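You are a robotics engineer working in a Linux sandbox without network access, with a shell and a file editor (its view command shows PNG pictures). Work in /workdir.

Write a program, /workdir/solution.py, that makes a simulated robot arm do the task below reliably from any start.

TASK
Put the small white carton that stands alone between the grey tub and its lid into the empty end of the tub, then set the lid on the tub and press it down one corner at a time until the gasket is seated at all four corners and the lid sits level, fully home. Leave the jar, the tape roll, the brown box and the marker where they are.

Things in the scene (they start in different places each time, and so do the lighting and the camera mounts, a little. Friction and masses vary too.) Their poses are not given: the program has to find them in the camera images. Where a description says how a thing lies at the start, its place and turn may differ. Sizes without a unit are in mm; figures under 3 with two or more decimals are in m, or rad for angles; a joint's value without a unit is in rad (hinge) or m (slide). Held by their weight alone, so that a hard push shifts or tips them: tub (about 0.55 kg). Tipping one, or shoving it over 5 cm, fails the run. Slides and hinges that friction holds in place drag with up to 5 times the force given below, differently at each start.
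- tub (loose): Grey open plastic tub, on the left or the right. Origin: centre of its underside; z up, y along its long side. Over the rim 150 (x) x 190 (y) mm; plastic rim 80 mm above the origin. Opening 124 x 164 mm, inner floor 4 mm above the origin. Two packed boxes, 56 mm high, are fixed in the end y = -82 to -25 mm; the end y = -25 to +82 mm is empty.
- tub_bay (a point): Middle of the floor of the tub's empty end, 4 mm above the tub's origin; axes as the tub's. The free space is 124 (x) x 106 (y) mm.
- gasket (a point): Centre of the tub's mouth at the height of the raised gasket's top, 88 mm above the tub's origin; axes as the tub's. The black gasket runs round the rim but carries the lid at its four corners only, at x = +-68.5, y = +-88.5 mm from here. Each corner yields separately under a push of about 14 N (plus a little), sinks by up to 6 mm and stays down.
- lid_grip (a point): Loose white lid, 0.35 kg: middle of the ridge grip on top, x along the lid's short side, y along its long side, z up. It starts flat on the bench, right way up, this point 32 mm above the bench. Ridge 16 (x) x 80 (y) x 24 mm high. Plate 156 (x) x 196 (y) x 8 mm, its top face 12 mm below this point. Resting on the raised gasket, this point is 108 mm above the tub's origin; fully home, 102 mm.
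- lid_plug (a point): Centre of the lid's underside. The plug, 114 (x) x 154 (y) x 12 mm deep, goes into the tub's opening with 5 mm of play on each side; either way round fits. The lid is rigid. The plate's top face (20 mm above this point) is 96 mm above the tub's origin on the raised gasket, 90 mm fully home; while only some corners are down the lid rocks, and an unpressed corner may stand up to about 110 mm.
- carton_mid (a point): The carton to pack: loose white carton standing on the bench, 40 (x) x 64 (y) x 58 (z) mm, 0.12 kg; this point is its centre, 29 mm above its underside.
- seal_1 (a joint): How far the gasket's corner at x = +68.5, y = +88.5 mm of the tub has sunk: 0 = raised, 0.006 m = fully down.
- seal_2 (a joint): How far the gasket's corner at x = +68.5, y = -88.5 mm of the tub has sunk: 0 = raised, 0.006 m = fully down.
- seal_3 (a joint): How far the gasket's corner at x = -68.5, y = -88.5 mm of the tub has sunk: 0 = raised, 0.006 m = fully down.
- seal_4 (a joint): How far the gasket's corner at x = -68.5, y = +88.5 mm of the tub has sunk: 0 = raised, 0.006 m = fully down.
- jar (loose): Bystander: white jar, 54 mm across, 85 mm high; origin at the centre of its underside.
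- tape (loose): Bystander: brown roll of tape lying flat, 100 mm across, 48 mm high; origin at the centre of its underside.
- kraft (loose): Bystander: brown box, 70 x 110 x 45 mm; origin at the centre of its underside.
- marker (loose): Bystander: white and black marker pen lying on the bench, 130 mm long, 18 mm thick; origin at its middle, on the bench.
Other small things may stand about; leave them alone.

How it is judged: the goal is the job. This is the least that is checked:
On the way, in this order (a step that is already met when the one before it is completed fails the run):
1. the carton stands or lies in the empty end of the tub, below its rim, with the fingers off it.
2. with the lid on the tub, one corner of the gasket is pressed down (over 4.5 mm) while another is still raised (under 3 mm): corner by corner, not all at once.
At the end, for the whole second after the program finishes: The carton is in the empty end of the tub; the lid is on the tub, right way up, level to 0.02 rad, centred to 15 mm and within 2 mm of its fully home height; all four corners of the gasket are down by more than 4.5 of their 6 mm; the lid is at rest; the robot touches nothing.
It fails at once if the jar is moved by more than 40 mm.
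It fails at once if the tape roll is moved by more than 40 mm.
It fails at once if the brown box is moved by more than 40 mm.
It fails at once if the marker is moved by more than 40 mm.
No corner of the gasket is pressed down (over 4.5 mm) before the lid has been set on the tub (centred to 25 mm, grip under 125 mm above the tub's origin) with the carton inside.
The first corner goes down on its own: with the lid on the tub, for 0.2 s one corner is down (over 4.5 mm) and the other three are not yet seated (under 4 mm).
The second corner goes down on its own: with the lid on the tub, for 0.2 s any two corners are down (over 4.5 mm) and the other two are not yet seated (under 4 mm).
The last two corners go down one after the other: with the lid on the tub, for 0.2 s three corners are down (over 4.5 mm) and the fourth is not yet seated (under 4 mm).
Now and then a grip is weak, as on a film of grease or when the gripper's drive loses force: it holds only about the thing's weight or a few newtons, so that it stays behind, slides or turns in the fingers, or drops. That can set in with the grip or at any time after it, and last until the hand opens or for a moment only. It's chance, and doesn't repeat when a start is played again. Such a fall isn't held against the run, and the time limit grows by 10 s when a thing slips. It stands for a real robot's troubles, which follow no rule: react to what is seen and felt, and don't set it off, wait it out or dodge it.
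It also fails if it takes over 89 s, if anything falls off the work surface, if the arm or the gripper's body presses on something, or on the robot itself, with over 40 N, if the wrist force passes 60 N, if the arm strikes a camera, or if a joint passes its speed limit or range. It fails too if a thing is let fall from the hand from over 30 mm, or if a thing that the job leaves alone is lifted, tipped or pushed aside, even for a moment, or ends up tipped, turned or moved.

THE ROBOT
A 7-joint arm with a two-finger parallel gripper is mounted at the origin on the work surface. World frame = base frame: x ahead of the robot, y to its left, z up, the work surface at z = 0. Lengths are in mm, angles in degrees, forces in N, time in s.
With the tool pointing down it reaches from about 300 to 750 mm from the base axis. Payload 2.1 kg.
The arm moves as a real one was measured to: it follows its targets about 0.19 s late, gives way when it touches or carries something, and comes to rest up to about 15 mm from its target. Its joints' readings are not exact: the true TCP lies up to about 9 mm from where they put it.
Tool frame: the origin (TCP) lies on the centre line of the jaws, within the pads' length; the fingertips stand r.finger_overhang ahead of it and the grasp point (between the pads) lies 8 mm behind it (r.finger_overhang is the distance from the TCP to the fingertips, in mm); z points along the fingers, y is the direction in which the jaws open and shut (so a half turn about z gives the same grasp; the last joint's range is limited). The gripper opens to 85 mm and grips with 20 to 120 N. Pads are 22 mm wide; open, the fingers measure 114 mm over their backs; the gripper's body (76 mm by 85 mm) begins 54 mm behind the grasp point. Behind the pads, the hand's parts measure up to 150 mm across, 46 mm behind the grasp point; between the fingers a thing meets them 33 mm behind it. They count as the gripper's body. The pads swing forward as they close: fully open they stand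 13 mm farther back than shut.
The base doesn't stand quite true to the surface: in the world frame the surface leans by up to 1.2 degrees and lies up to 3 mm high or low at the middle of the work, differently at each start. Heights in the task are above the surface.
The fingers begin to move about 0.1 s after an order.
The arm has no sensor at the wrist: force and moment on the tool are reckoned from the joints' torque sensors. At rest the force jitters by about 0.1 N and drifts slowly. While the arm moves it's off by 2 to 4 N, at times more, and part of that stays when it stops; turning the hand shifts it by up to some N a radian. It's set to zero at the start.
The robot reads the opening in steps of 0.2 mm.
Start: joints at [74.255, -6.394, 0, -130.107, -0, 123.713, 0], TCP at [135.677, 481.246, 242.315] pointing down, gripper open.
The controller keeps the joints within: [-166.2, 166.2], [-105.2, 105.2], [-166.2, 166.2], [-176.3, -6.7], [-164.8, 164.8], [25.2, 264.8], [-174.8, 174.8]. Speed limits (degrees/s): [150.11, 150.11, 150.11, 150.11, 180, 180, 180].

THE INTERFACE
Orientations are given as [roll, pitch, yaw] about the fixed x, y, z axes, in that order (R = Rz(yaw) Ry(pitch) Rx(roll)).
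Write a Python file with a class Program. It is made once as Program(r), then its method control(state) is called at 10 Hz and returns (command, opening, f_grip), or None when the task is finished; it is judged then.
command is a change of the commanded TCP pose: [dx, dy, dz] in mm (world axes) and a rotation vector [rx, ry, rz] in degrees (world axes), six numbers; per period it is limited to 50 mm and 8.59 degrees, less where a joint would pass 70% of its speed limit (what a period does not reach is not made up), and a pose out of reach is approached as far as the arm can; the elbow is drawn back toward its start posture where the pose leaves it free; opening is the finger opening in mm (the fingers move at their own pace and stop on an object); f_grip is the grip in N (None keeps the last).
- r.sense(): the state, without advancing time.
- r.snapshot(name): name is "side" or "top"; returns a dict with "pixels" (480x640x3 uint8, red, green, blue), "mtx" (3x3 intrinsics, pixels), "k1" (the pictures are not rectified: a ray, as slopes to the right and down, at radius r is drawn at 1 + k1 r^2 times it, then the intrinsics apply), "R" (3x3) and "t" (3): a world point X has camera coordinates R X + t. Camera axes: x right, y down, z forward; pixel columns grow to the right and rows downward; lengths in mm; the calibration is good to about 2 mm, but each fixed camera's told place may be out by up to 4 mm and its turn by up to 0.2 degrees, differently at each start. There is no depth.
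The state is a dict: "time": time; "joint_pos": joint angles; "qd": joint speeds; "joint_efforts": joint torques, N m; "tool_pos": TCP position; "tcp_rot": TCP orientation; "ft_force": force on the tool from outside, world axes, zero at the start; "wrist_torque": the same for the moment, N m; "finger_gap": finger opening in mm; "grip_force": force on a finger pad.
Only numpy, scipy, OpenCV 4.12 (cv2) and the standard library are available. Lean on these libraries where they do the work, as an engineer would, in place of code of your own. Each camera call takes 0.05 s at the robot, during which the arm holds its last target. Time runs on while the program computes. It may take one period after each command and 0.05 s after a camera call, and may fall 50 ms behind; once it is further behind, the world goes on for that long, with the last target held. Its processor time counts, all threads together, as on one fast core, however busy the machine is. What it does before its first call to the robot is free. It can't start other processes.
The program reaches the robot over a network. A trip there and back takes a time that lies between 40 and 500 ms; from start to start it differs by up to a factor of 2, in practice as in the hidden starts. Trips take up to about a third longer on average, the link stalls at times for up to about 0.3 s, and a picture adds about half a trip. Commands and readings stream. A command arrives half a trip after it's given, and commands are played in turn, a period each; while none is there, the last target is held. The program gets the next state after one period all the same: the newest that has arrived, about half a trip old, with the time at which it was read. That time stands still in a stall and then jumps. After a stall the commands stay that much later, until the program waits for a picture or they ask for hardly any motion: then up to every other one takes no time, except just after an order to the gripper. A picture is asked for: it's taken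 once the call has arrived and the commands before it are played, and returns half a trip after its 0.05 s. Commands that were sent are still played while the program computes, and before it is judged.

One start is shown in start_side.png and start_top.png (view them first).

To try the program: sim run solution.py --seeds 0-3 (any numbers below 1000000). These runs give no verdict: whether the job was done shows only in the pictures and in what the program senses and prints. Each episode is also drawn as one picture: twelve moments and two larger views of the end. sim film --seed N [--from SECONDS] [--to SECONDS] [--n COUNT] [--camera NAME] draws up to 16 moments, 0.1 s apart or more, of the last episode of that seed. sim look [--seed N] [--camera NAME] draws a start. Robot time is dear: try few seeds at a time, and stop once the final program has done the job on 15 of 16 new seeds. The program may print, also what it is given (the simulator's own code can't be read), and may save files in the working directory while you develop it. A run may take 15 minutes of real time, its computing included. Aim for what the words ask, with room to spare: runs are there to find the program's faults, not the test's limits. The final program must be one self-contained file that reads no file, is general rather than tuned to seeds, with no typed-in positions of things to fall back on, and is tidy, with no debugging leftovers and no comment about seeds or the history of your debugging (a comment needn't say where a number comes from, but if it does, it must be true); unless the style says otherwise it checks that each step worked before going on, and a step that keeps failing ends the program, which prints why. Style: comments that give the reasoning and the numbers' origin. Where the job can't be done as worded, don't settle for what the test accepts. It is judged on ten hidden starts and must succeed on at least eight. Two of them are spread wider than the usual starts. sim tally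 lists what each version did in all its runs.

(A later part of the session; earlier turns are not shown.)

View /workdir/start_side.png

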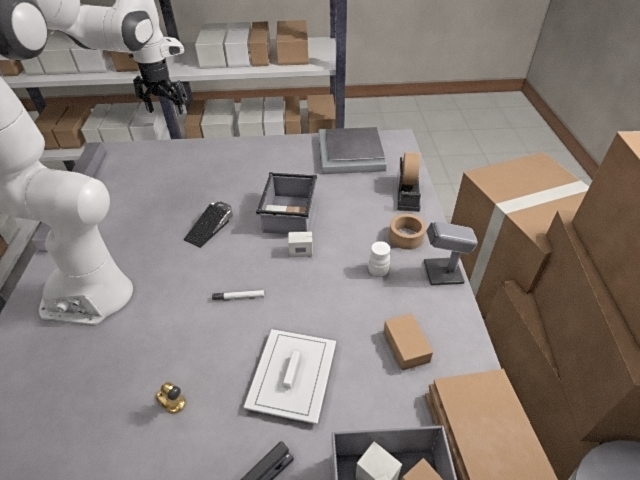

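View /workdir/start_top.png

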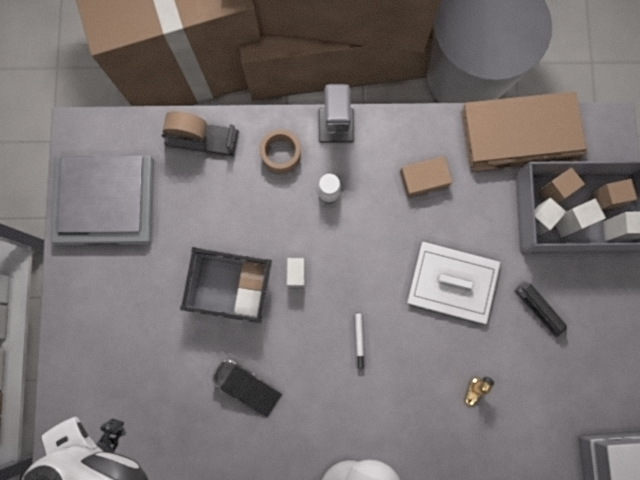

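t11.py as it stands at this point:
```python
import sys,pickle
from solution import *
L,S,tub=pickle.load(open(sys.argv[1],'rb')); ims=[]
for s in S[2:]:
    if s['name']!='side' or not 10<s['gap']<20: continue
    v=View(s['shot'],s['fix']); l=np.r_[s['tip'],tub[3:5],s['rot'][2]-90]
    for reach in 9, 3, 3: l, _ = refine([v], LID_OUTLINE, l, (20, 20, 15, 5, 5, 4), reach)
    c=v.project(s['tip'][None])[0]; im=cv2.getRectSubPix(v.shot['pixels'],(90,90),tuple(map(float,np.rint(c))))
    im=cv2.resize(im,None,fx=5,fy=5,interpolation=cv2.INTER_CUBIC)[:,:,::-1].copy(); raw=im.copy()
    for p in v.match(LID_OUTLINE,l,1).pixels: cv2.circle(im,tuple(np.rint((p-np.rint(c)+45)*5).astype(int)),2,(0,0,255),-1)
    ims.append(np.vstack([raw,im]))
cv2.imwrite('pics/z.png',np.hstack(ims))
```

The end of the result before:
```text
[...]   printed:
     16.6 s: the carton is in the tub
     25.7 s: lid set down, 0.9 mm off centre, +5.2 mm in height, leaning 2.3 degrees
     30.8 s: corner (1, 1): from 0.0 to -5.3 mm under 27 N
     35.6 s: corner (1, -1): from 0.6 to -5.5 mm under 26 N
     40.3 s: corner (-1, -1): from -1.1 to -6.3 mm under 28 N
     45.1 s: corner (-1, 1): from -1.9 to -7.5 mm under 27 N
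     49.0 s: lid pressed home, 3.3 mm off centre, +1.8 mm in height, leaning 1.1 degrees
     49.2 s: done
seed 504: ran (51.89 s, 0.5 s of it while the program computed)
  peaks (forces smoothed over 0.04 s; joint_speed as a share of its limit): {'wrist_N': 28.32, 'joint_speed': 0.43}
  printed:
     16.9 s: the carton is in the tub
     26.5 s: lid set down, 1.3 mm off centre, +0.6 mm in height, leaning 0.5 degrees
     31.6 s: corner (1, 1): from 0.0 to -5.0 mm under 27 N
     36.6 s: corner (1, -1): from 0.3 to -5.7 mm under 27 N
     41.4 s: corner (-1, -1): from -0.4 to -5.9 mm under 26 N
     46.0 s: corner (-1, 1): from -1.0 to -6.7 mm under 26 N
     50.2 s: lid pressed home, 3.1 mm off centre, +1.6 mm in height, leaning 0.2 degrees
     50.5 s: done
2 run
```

```bash
cd /workdir && (sim run solution.py --seeds 505-506 > o1 2>&1 & sim run solution.py --seeds 507-508 > o2 2>&1 & sim run solution.py --seeds 509-510 > o3 2>&1 & wait); cat o1 o2 o3 | grep -v drawn
```

```text
seed 505: ran (51.56 s, 0.57 s of it while the program computed)
  peaks (forces smoothed over 0.04 s; joint_speed as a share of its limit): {'wrist_N': 29.47, 'joint_speed': 0.38}
  printed:
     17.3 s: the carton is in the tub
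     26.4 s: lid set down, 1.6 mm off centre, +0.9 mm in height, leaning 0.6 degrees
     31.6 s: corner (1, 1): from 0.0 to -4.9 mm under 28 N
     36.6 s: corner (1, -1): from 0.1 to -5.7 mm under 27 N
     41.4 s: corner (-1, -1): from -0.2 to -5.4 mm under 29 N
     46.1 s: corner (-1, 1): from -0.4 to -6.1 mm under 27 N
     49.9 s: lid pressed home, 3.2 mm off centre, +1.2 mm in height, leaning 0.4 degrees
     50.2 s: done
seed 506: ran (57.94 s, 0.6 s of it while the program computed)
  peaks (forces smoothed over 0.04 s; joint_speed as a share of its limit): {'wrist_N': 27.01, 'joint_speed': 0.3}
  printed:
     16.9 s: the carton is in the tub
     26.5 s: lid set down, 20.9 mm off centre, +0.9 mm in height, leaning 0.9 degrees
     33.7 s: lid set down, 1.1 mm off centre, +0.9 mm in height, leaning 2.0 degrees
     38.8 s: corner (1, 1): from 0.0 to -5.0 mm under 27 N
     43.7 s: corner (1, -1): from 0.3 to -5.6 mm under 27 N
     48.2 s: corner (-1, -1): from -0.2 to -5.4 mm under 26 N
     53.1 s: corner (-1, 1): from -0.5 to -6.4 mm under 26 N
     56.2 s: lid pressed home, 0.7 mm off centre, +1.3 mm in height, leaning 1.0 degrees
     56.5 s: done
2 run
seed 507: ran (52.75 s, 0.62 s of it while the program computed)
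  peaks (forces smoothed over 0.04 s; joint_speed as a share of its limit): {'wrist_N': 28.46, 'joint_speed': 0.57}
  printed:
     17.8 s: the carton is in the tub
     26.5 s: lid set down, 1.8 mm off centre, +1.9 mm in height, leaning 2.6 degrees
     31.6 s: corner (1, 1): from 0.0 to -5.0 mm under 28 N
     36.4 s: corner (1, -1): from -0.1 to -5.9 mm under 27 N
     41.0 s: corner (-1, -1): from -0.9 to -6.0 mm under 26 N
     45.8 s: corner (-1, 1): from -0.8 to -6.5 mm under 26 N
     51.1 s: lid pressed home, 3.6 mm off centre, +0.9 mm in height, leaning 0.2 degrees
     51.4 s: done
seed 508: ran (79.66 s, 2.99 s of it while the program computed)
  peaks (forces smoothed over 0.04 s; joint_speed as a share of its limit): {'wrist_N': 29.17, 'joint_speed': 0.52}
  printed:
     10.1 s: packing the carton: it slipped out of the fingers
     24.3 s: packing the carton: it slipped out of the fingers
     45.0 s: the carton is in the tub
     54.2 s: lid set down, 2.2 mm off centre, +3.7 mm in height, leaning 1.4 degrees
     59.3 s: corner (1, 1): from 0.0 to -5.1 mm under 28 N
     64.3 s: corner (1, -1): from 0.7 to -5.2 mm under 27 N
     68.8 s: corner (-1, -1): from 0.3 to -4.9 mm under 27 N
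     73.7 s: corner (-1, 1): from -0.6 to -6.3 mm under 28 N
     77.9 s: lid pressed home, 5.1 mm off centre, +2.0 mm in height, leaning 0.6 degrees
     78.2 s: done
2 run
seed 509: ran (50.58 s, 0.6 s of it while the program computed)
  peaks (forces smoothed over 0.04 s; joint_speed as a share of its limit): {'wrist_N': 27.63, 'joint_speed': 0.44}
  printed:
     16.4 s: the carton is in the tub
     25.5 s: lid set down, 1.6 mm off centre, +0.4 mm in height, leaning 0.2 degrees
     30.6 s: corner (1, 1): from 0.0 to -5.1 mm under 29 N
     35.5 s: corner (1, -1): from -0.1 to -5.9 mm under 26 N
     40.2 s: corner (-1, -1): from -0.6 to -6.0 mm under 26 N
     44.9 s: corner (-1, 1): from -0.7 to -6.5 mm under 26 N
     48.9 s: lid pressed home, 3.0 mm off centre, +1.8 mm in height, leaning 0.4 degrees
     49.2 s: done
seed 510: ran (50.52 s, 0.62 s of it while the program computed)
  peaks (forces smoothed over 0.04 s; joint_speed as a share of its limit): {'wrist_N': 28.82, 'joint_speed': 0.62}
  printed:
     17.1 s: the carton is in the tub
     26.7 s: lid set down, 2.6 mm off centre, +3.1 mm in height, leaning 1.4 degrees
     31.8 s: corner (1, 1): from 0.0 to -4.8 mm under 27 N
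     36.6 s: corner (1, -1): from 0.1 to -5.6 mm under 26 N
     41.1 s: corner (-1, -1): from -0.9 to -6.0 mm under 27 N
     45.8 s: corner (-1, 1): from -0.9 to -6.7 mm under 26 N
     48.8 s: lid pressed home, 4.9 mm off centre, +1.5 mm in height, leaning 0.2 degrees
     49.1 s: done
2 run
```

```bash
cd /workdir && (sim run solution.py --seeds 511-512 > o1 2>&1 & sim run solution.py --seeds 513-514 > o2 2>&1 & sim run solution.py --seeds 515-516 > o3 2>&1 & wait); cat o1 o2 o3 | grep -v drawn; sim film --seed 508 --from 8 --to 41 --n 16; sim film --seed 506 --from 23 --to 34 --n 8
```

```text
seed 511: ran (58.09 s, 0.67 s of it while the program computed)
  peaks (forces smoothed over 0.04 s; joint_speed as a share of its limit): {'wrist_N': 28.09, 'joint_speed': 0.59}
  printed:
     17.9 s: the carton is in the tub
     27.0 s: lid set down, 0.8 mm off centre, +10.9 mm in height, leaning 2.7 degrees
     27.4 s: closing the tub: the lid may not have gone in; both cameras have to tell
     38.3 s: corner (1, 1): from 0.0 to -5.5 mm under 26 N
     43.4 s: corner (1, -1): from -0.2 to -6.6 mm under 26 N
     48.2 s: corner (-1, -1): from -2.1 to -7.0 mm under 27 N
     53.2 s: corner (-1, 1): from -1.9 to -7.7 mm under 27 N
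     56.4 s: lid pressed home, 0.1 mm off centre, +1.0 mm in height, leaning 0.4 degrees
     56.7 s: done
seed 512: ran (54.28 s, 0.62 s of it while the program computed)
  peaks (forces smoothed over 0.04 s; joint_speed as a share of its limit): {'wrist_N': 30.02, 'joint_speed': 0.58}
  printed:
     17.9 s: the carton is in the tub
     27.8 s: lid set down, 2.8 mm off centre, +1.3 mm in height, leaning 1.7 degrees
     33.0 s: corner (1, 1): from 0.0 to -5.0 mm under 27 N
     37.8 s: corner (1, -1): from 0.1 to -5.9 mm under 26 N
     42.4 s: corner (-1, -1): from -1.1 to -6.2 mm under 26 N
     47.3 s: corner (-1, 1): from -1.3 to -7.0 mm under 27 N
     52.6 s: lid pressed home, 4.2 mm off centre, +1.4 mm in height, leaning 0.1 degrees
     52.9 s: done
2 run
seed 513: ran (52.37 s, 0.73 s of it while the program computed)
  peaks (forces smoothed over 0.04 s; joint_speed as a share of its limit): {'wrist_N': 28.48, 'joint_speed': 0.59}
  printed:
     17.8 s: the carton is in the tub
     27.4 s: lid set down, 4.0 mm off centre, +3.0 mm in height, leaning 1.8 degrees
     32.4 s: corner (1, 1): from 0.0 to -5.1 mm under 28 N
     37.3 s: corner (1, -1): from 0.8 to -5.2 mm under 26 N
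     42.0 s: corner (-1, -1): from -0.0 to -5.2 mm under 29 N
     46.8 s: corner (-1, 1): from -1.0 to -6.6 mm under 26 N
     50.7 s: lid pressed home, 3.3 mm off centre, +1.9 mm in height, leaning 0.0 degrees
     51.0 s: done
seed 514: ran (51.14 s, 0.38 s of it while the program computed)
  peaks (forces smoothed over 0.04 s; joint_speed as a share of its limit): {'wrist_N': 28.51, 'joint_speed': 0.32}
  printed:
     17.1 s: the carton is in the tub
     26.8 s: lid set down, 2.1 mm off centre, +2.4 mm in height, leaning 0.7 degrees
     32.0 s: corner (1, 1): from 0.0 to -5.0 mm under 28 N
     36.9 s: corner (1, -1): from -0.7 to -6.4 mm under 26 N
     41.6 s: corner (-1, -1): from -1.4 to -6.6 mm under 27 N
     46.5 s: corner (-1, 1): from -0.9 to -6.7 mm under 26 N
     49.4 s: lid pressed home, 1.0 mm off centre, +1.4 mm in height, leaning 0.0 degrees
     49.7 s: done
2 run
seed 515: ran (63.1 s, 0.93 s of it while the program computed)
  peaks (forces smoothed over 0.04 s; joint_speed as a share of its limit): {'wrist_N': 28.47, 'joint_speed': 0.56}
  printed:
     18.4 s: the carton is in the tub
     21.9 s: closing the tub: it slipped out of the fingers
     37.4 s: lid set down, 1.6 mm off centre, +2.1 mm in height, leaning 1.2 degrees
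     42.5 s: corner (1, 1): from 0.0 to -5.0 mm under 27 N
     47.5 s: corner (1, -1): from 0.3 to -5.8 mm under 26 N
     52.2 s: corner (-1, -1): from -0.6 to -6.1 mm under 27 N
     57.0 s: corner (-1, 1): from -1.1 to -6.7 mm under 26 N
     61.4 s: lid pressed home, 1.2 mm off centre, +1.5 mm in height, leaning 0.5 degrees
     61.7 s: done
seed 516: ran (54.38 s, 0.62 s of it while the program computed)
  peaks (forces smoothed over 0.04 s; joint_speed as a share of its limit): {'wrist_N': 28.78, 'joint_speed': 0.33}
  printed:
     17.9 s: the carton is in the tub
     27.8 s: lid set down, 1.4 mm off centre, +3.0 mm in height, leaning 0.8 degrees
     32.9 s: corner (1, 1): from 0.0 to -5.2 mm under 28 N
     37.9 s: corner (1, -1): from 1.0 to -5.2 mm under 27 N
     42.6 s: corner (-1, -1): from -0.3 to -5.6 mm under 26 N
     47.4 s: corner (-1, 1): from -1.4 to -7.1 mm under 27 N
     52.7 s: lid pressed home, 1.3 mm off centre, +0.5 mm in height, leaning 0.1 degrees
     53.0 s: done
2 run
picture: /workdir/pics/part_6_508.png
picture: /workdir/pics/part_7_506.png
```

```bash
cd /workdir && for s in $(seq 501 516); do sim film --seed $s --n 2 --camera top; done | awk '{print $2}' > list.txt; python3 - <<'E'
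import cv2,numpy as np
T=[]
for f in open('list.txt').read().split():
    im=cv2.imread(f); a,b=im[:,:600],im[:,600:]
    d=cv2.GaussianBlur(np.abs(a.astype(np.float32)-b).max(2),(0,0),0.7)
    o=b.copy(); m=d>28; o[m]=(0.5*o[m]+[0,0,127]).astype(np.uint8)
    o=o[80:410,80:550].copy(); cv2.putText(o,f[-7:-4],(5,22),0,.8,(0,255,255),2); T.append(o)
cv2.imwrite('pics/z.png',np.vstack([np.hstack(T[i:i+4]) for i in range(0,16,4)]))
E
sim tally; md5sum solution.py
```

View /workdir/pics/z.png

View /workdir/pics/part_6_508.png

View /workdir/pics/part_7_506.png

```text
versions 1-15: 44 runs
version 16, j2.py: 1 runs, on seeds 7; peak wrist force 29 N, highest fall 72 mm, largest shift of a thing to be left alone 0 mm
version 17, j4.py: 1 runs, on seeds 9; peak wrist force 29 N, highest fall 27 mm, largest shift of a thing to be left alone 0 mm
version 18, j1.py: 1 runs, on seeds 6; peak wrist force 29 N, highest fall 42 mm, largest shift of a thing to be left alone 0 mm
version 19, j3.py: 1 runs, on seeds 8; peak wrist force 30 N, highest fall 28 mm, largest shift of a thing to be left alone 0 mm
version 20, solution.py: 4 runs, on seeds 201-204; peak wrist force 30 N, highest fall 0 mm, largest shift of a thing to be left alone 0 mm
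version 21, solution.py: 16 runs, on seeds 301-316; peak wrist force 31 N, highest fall 0 mm, largest shift of a thing to be left alone 0 mm
version 22, dev.py: 1 runs, on seeds 316; peak wrist force 28 N, highest fall 0 mm, largest shift of a thing to be left alone 0 mm
version 23, solution.py: 10 runs, on seeds 401-410; peak wrist force 30 N, highest fall 1 mm, largest shift of a thing to be left alone 0 mm
version 24, doubt.py: 1 runs, on seeds 316; peak wrist force 28 N, highest fall 0 mm, largest shift of a thing to be left alone 0 mm
version 25, dev.py: 1 runs, on seeds 410; peak wrist force 29 N, highest fall 0 mm, largest shift of a thing to be left alone 0 mm
version 26, solution.py as it stands: 16 runs, on seeds 501-516; peak wrist force 30 N, highest fall 81 mm, largest shift of a thing to be left alone 0 mm
version 27, blind.py: 1 runs, on seeds 410; peak wrist force 29 N, highest fall 0 mm, largest shift of a thing to be left alone 0 mm
33a9aa7b2d54d4468da186be10e9c817  solution.py
```

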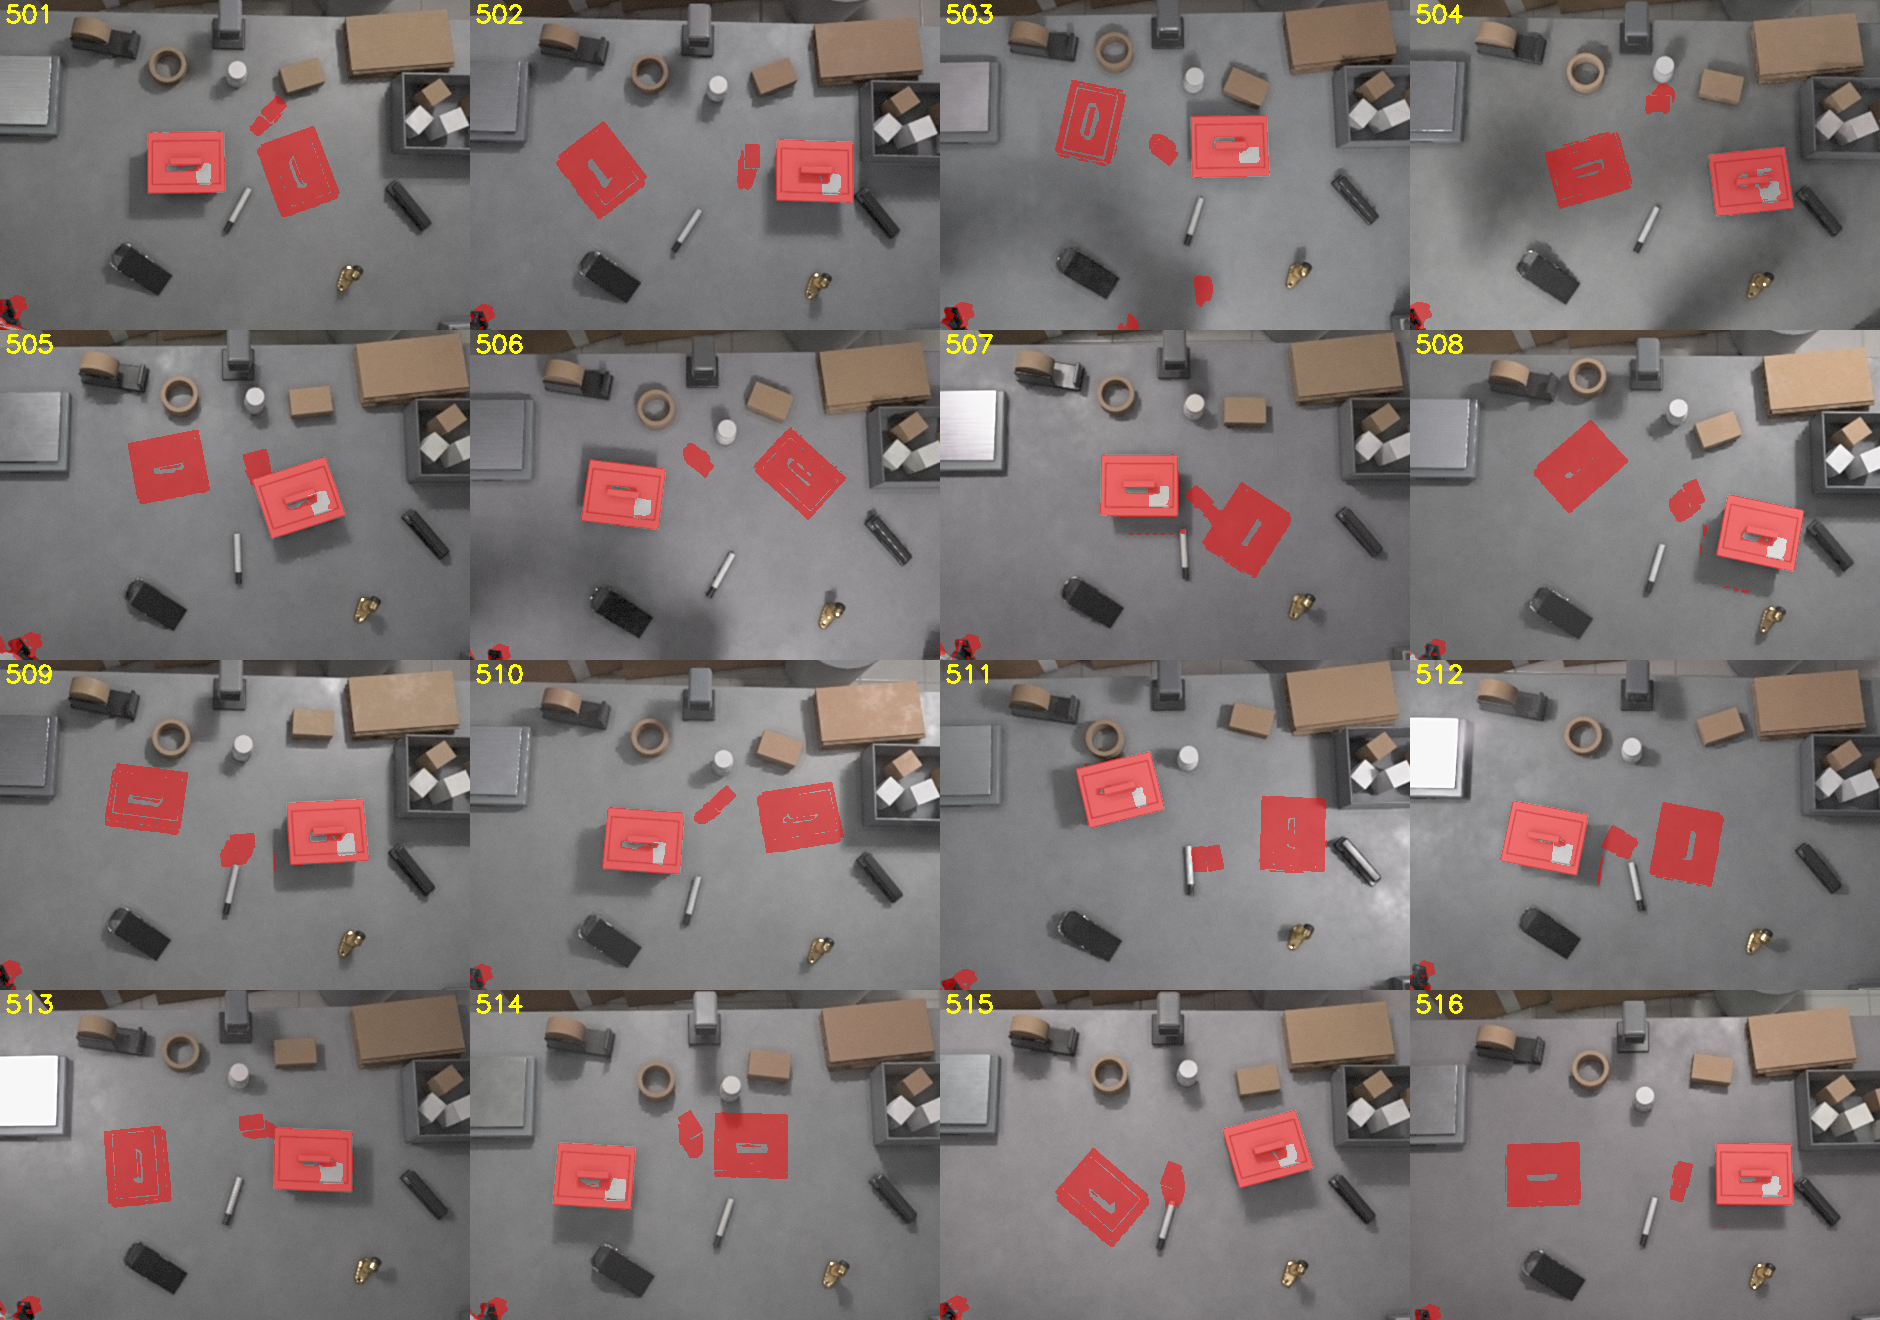

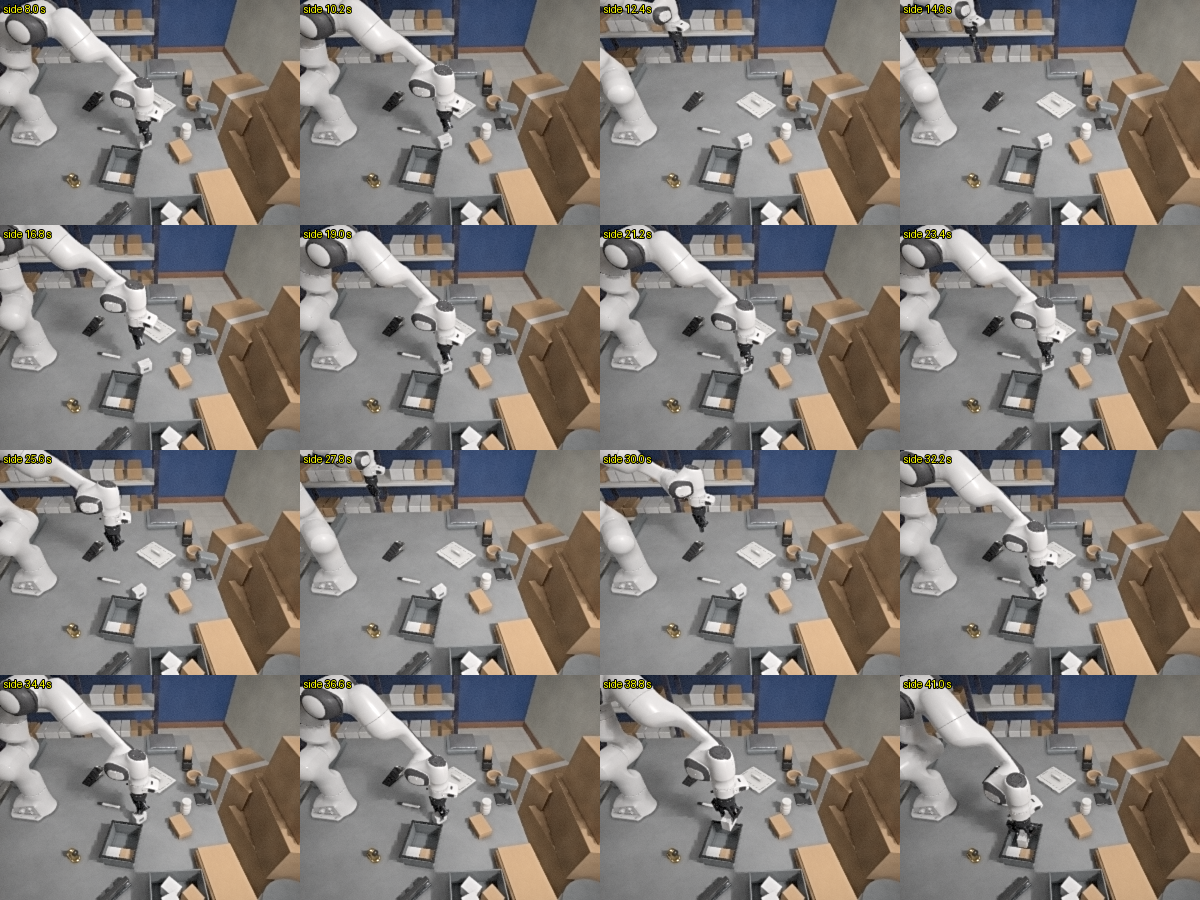

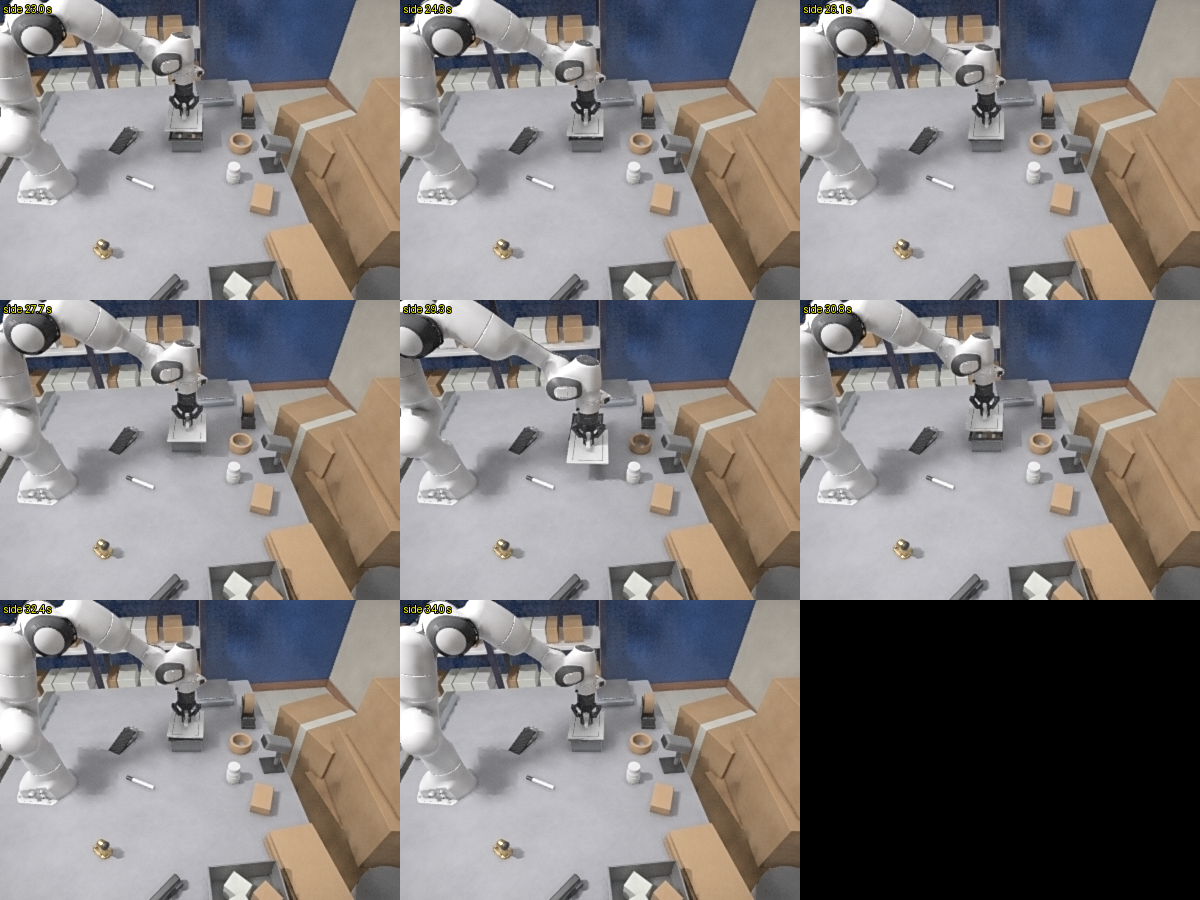

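```bash
cd /workdir && (sim film --seed 508 --from 8.8 --to 10.3 --n 16; sim film --seed 508 --from 23 --to 24.5 --n 16; sim film --seed 501 --from 19.4 --to 20.9 --n 16; sim film --seed 515 --from 20.7 --to 22.2 --n 16) | awk '{print $2}' > list.txt; cat list.txt; python3 - <<'E'
import cv2,numpy as np
R=[]
for f,(cx,cy) in zip(open('list.txt').read().split(),[(145,128),(145,128),(165,135),(130,112)]):
    im=cv2.imread(f); T=[im[225*r:225*r+225,300*c:300*c+300][cy-42:cy+38,cx-30:cx+30] for r in range(4) for c in range(4)]
    T=[cv2.resize(t,None,fx=3.2,fy=3.2,interpolation=cv2.INTER_CUBIC) for t in T]
    R+=[np.hstack(T[:8]),np.hstack(T[8:])]
cv2.imwrite('pics/z.png',np.vstack(R))
E
```

View /workdir/pics/z.png

```text
/workdir/pics/part_24_508.png
/workdir/pics/part_25_508.png
/workdir/pics/part_26_501.png
/workdir/pics/part_27_515.png
```

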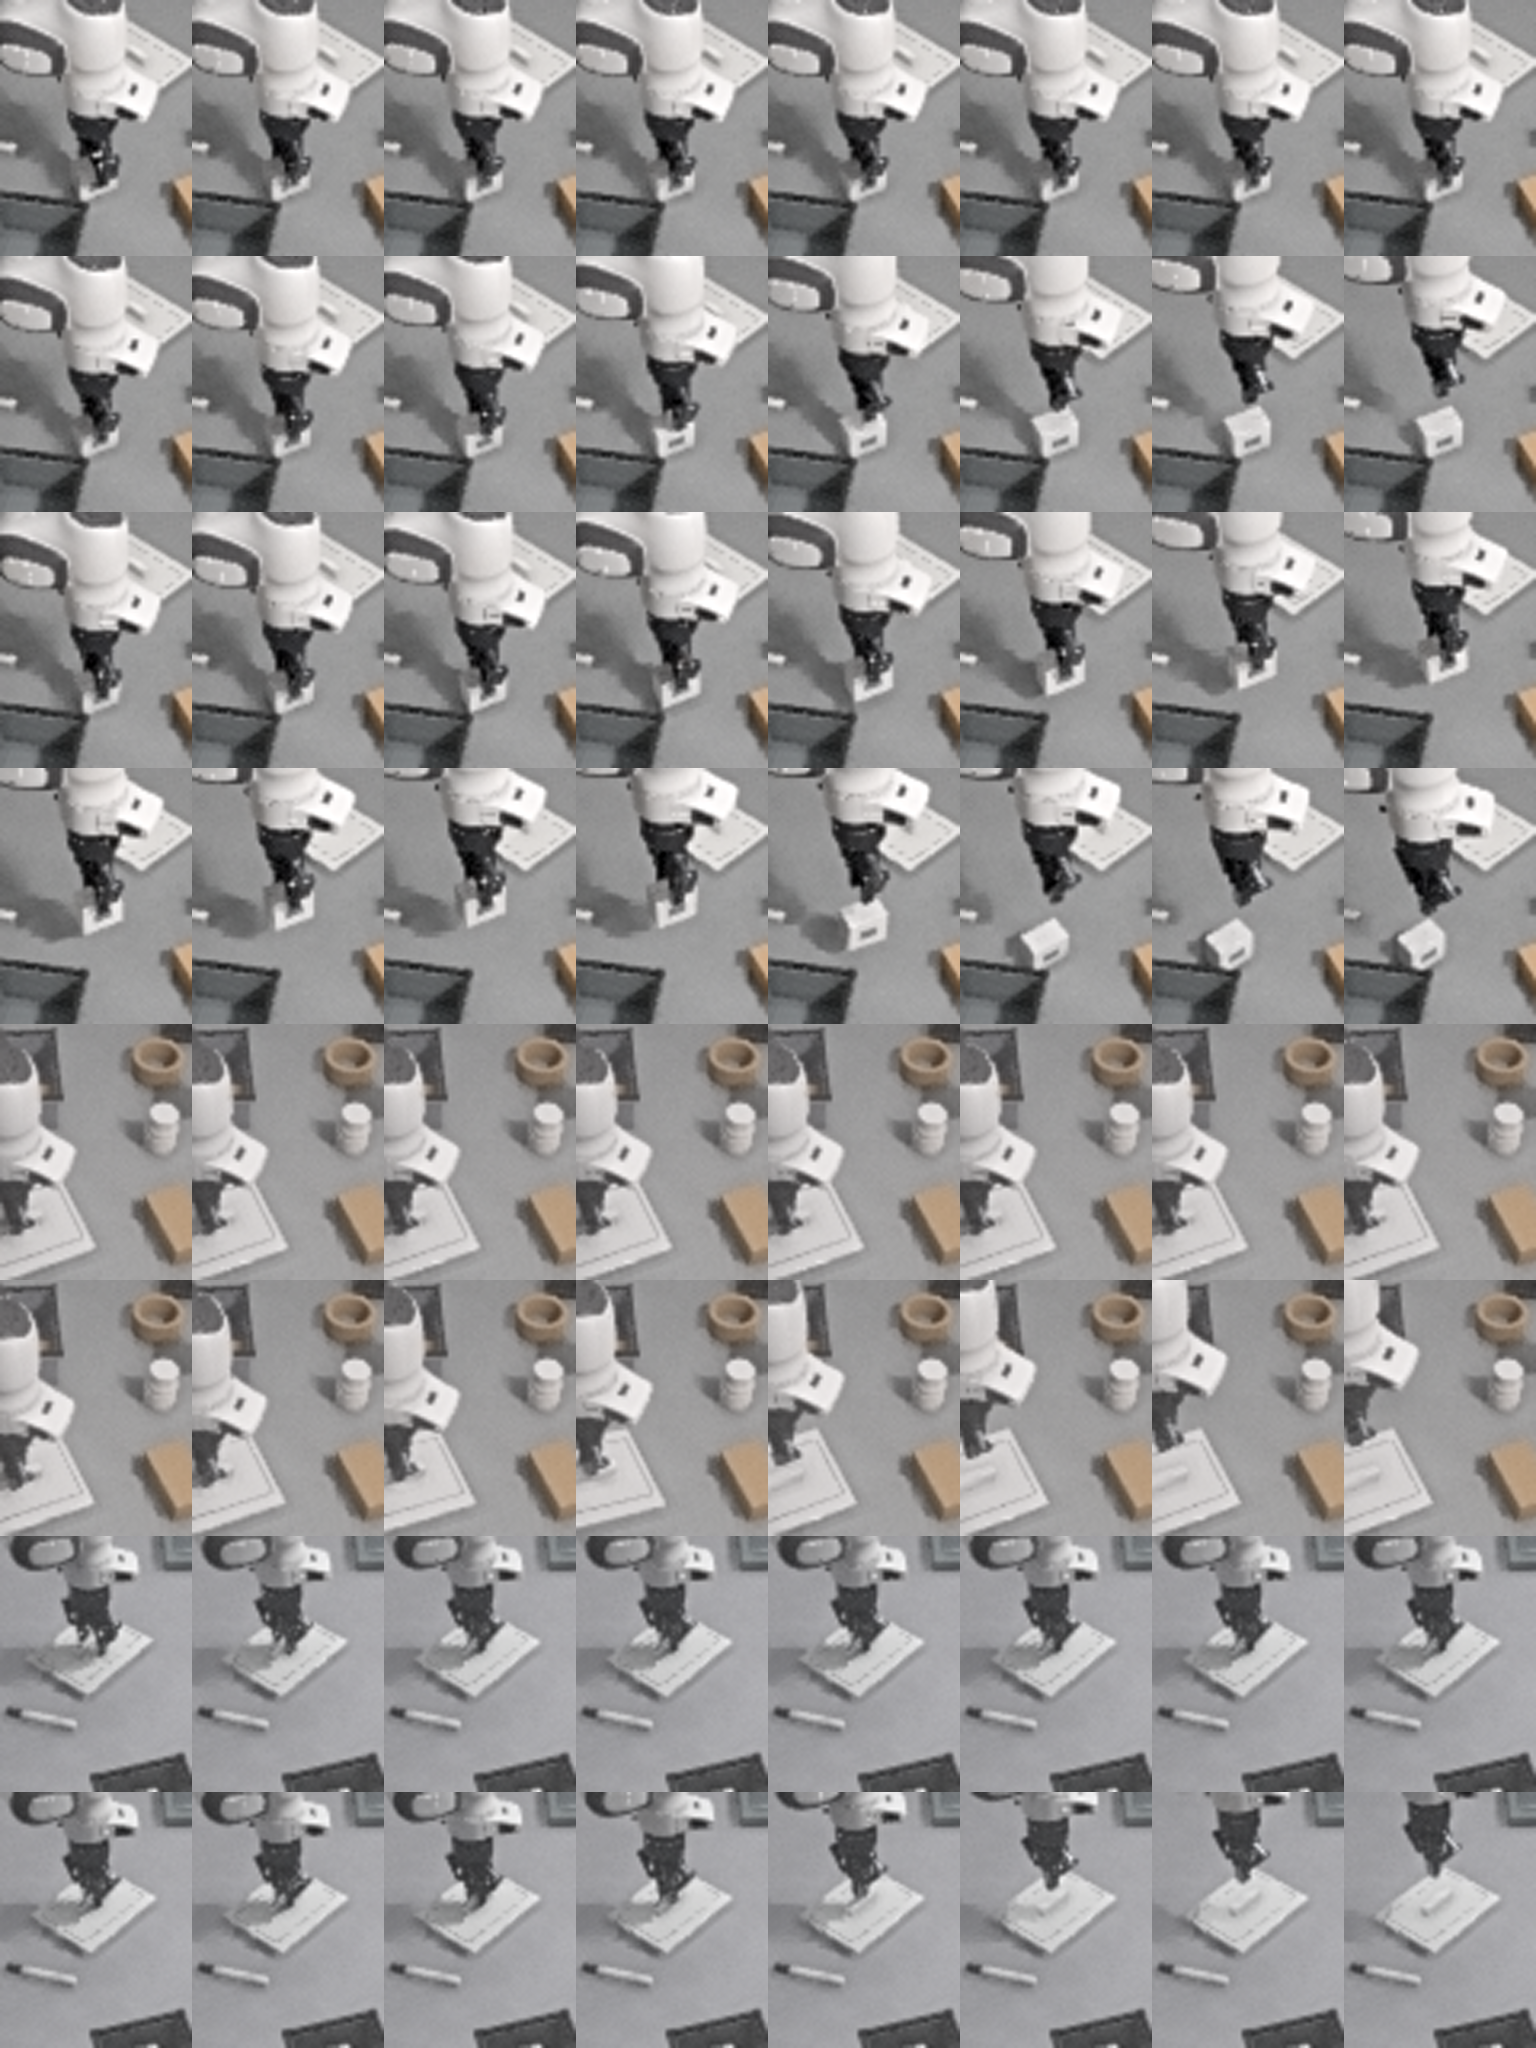

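```bash
cd /workdir && grep -niE "seed|debug|pickle|\bopen\(['\"]|import " solution.py; md5sum solution.py
```

```text
9:import itertools
10:from collections import deque
11:from dataclasses import dataclass, replace
13:import cv2
14:import numpy as np
15:from scipy.ndimage import binary_dilation, distance_transform_edt
16:from scipy.optimize import least_squares
17:from scipy.spatial.transform import Rotation
33a9aa7b2d54d4468da186be10e9c817  solution.py
```

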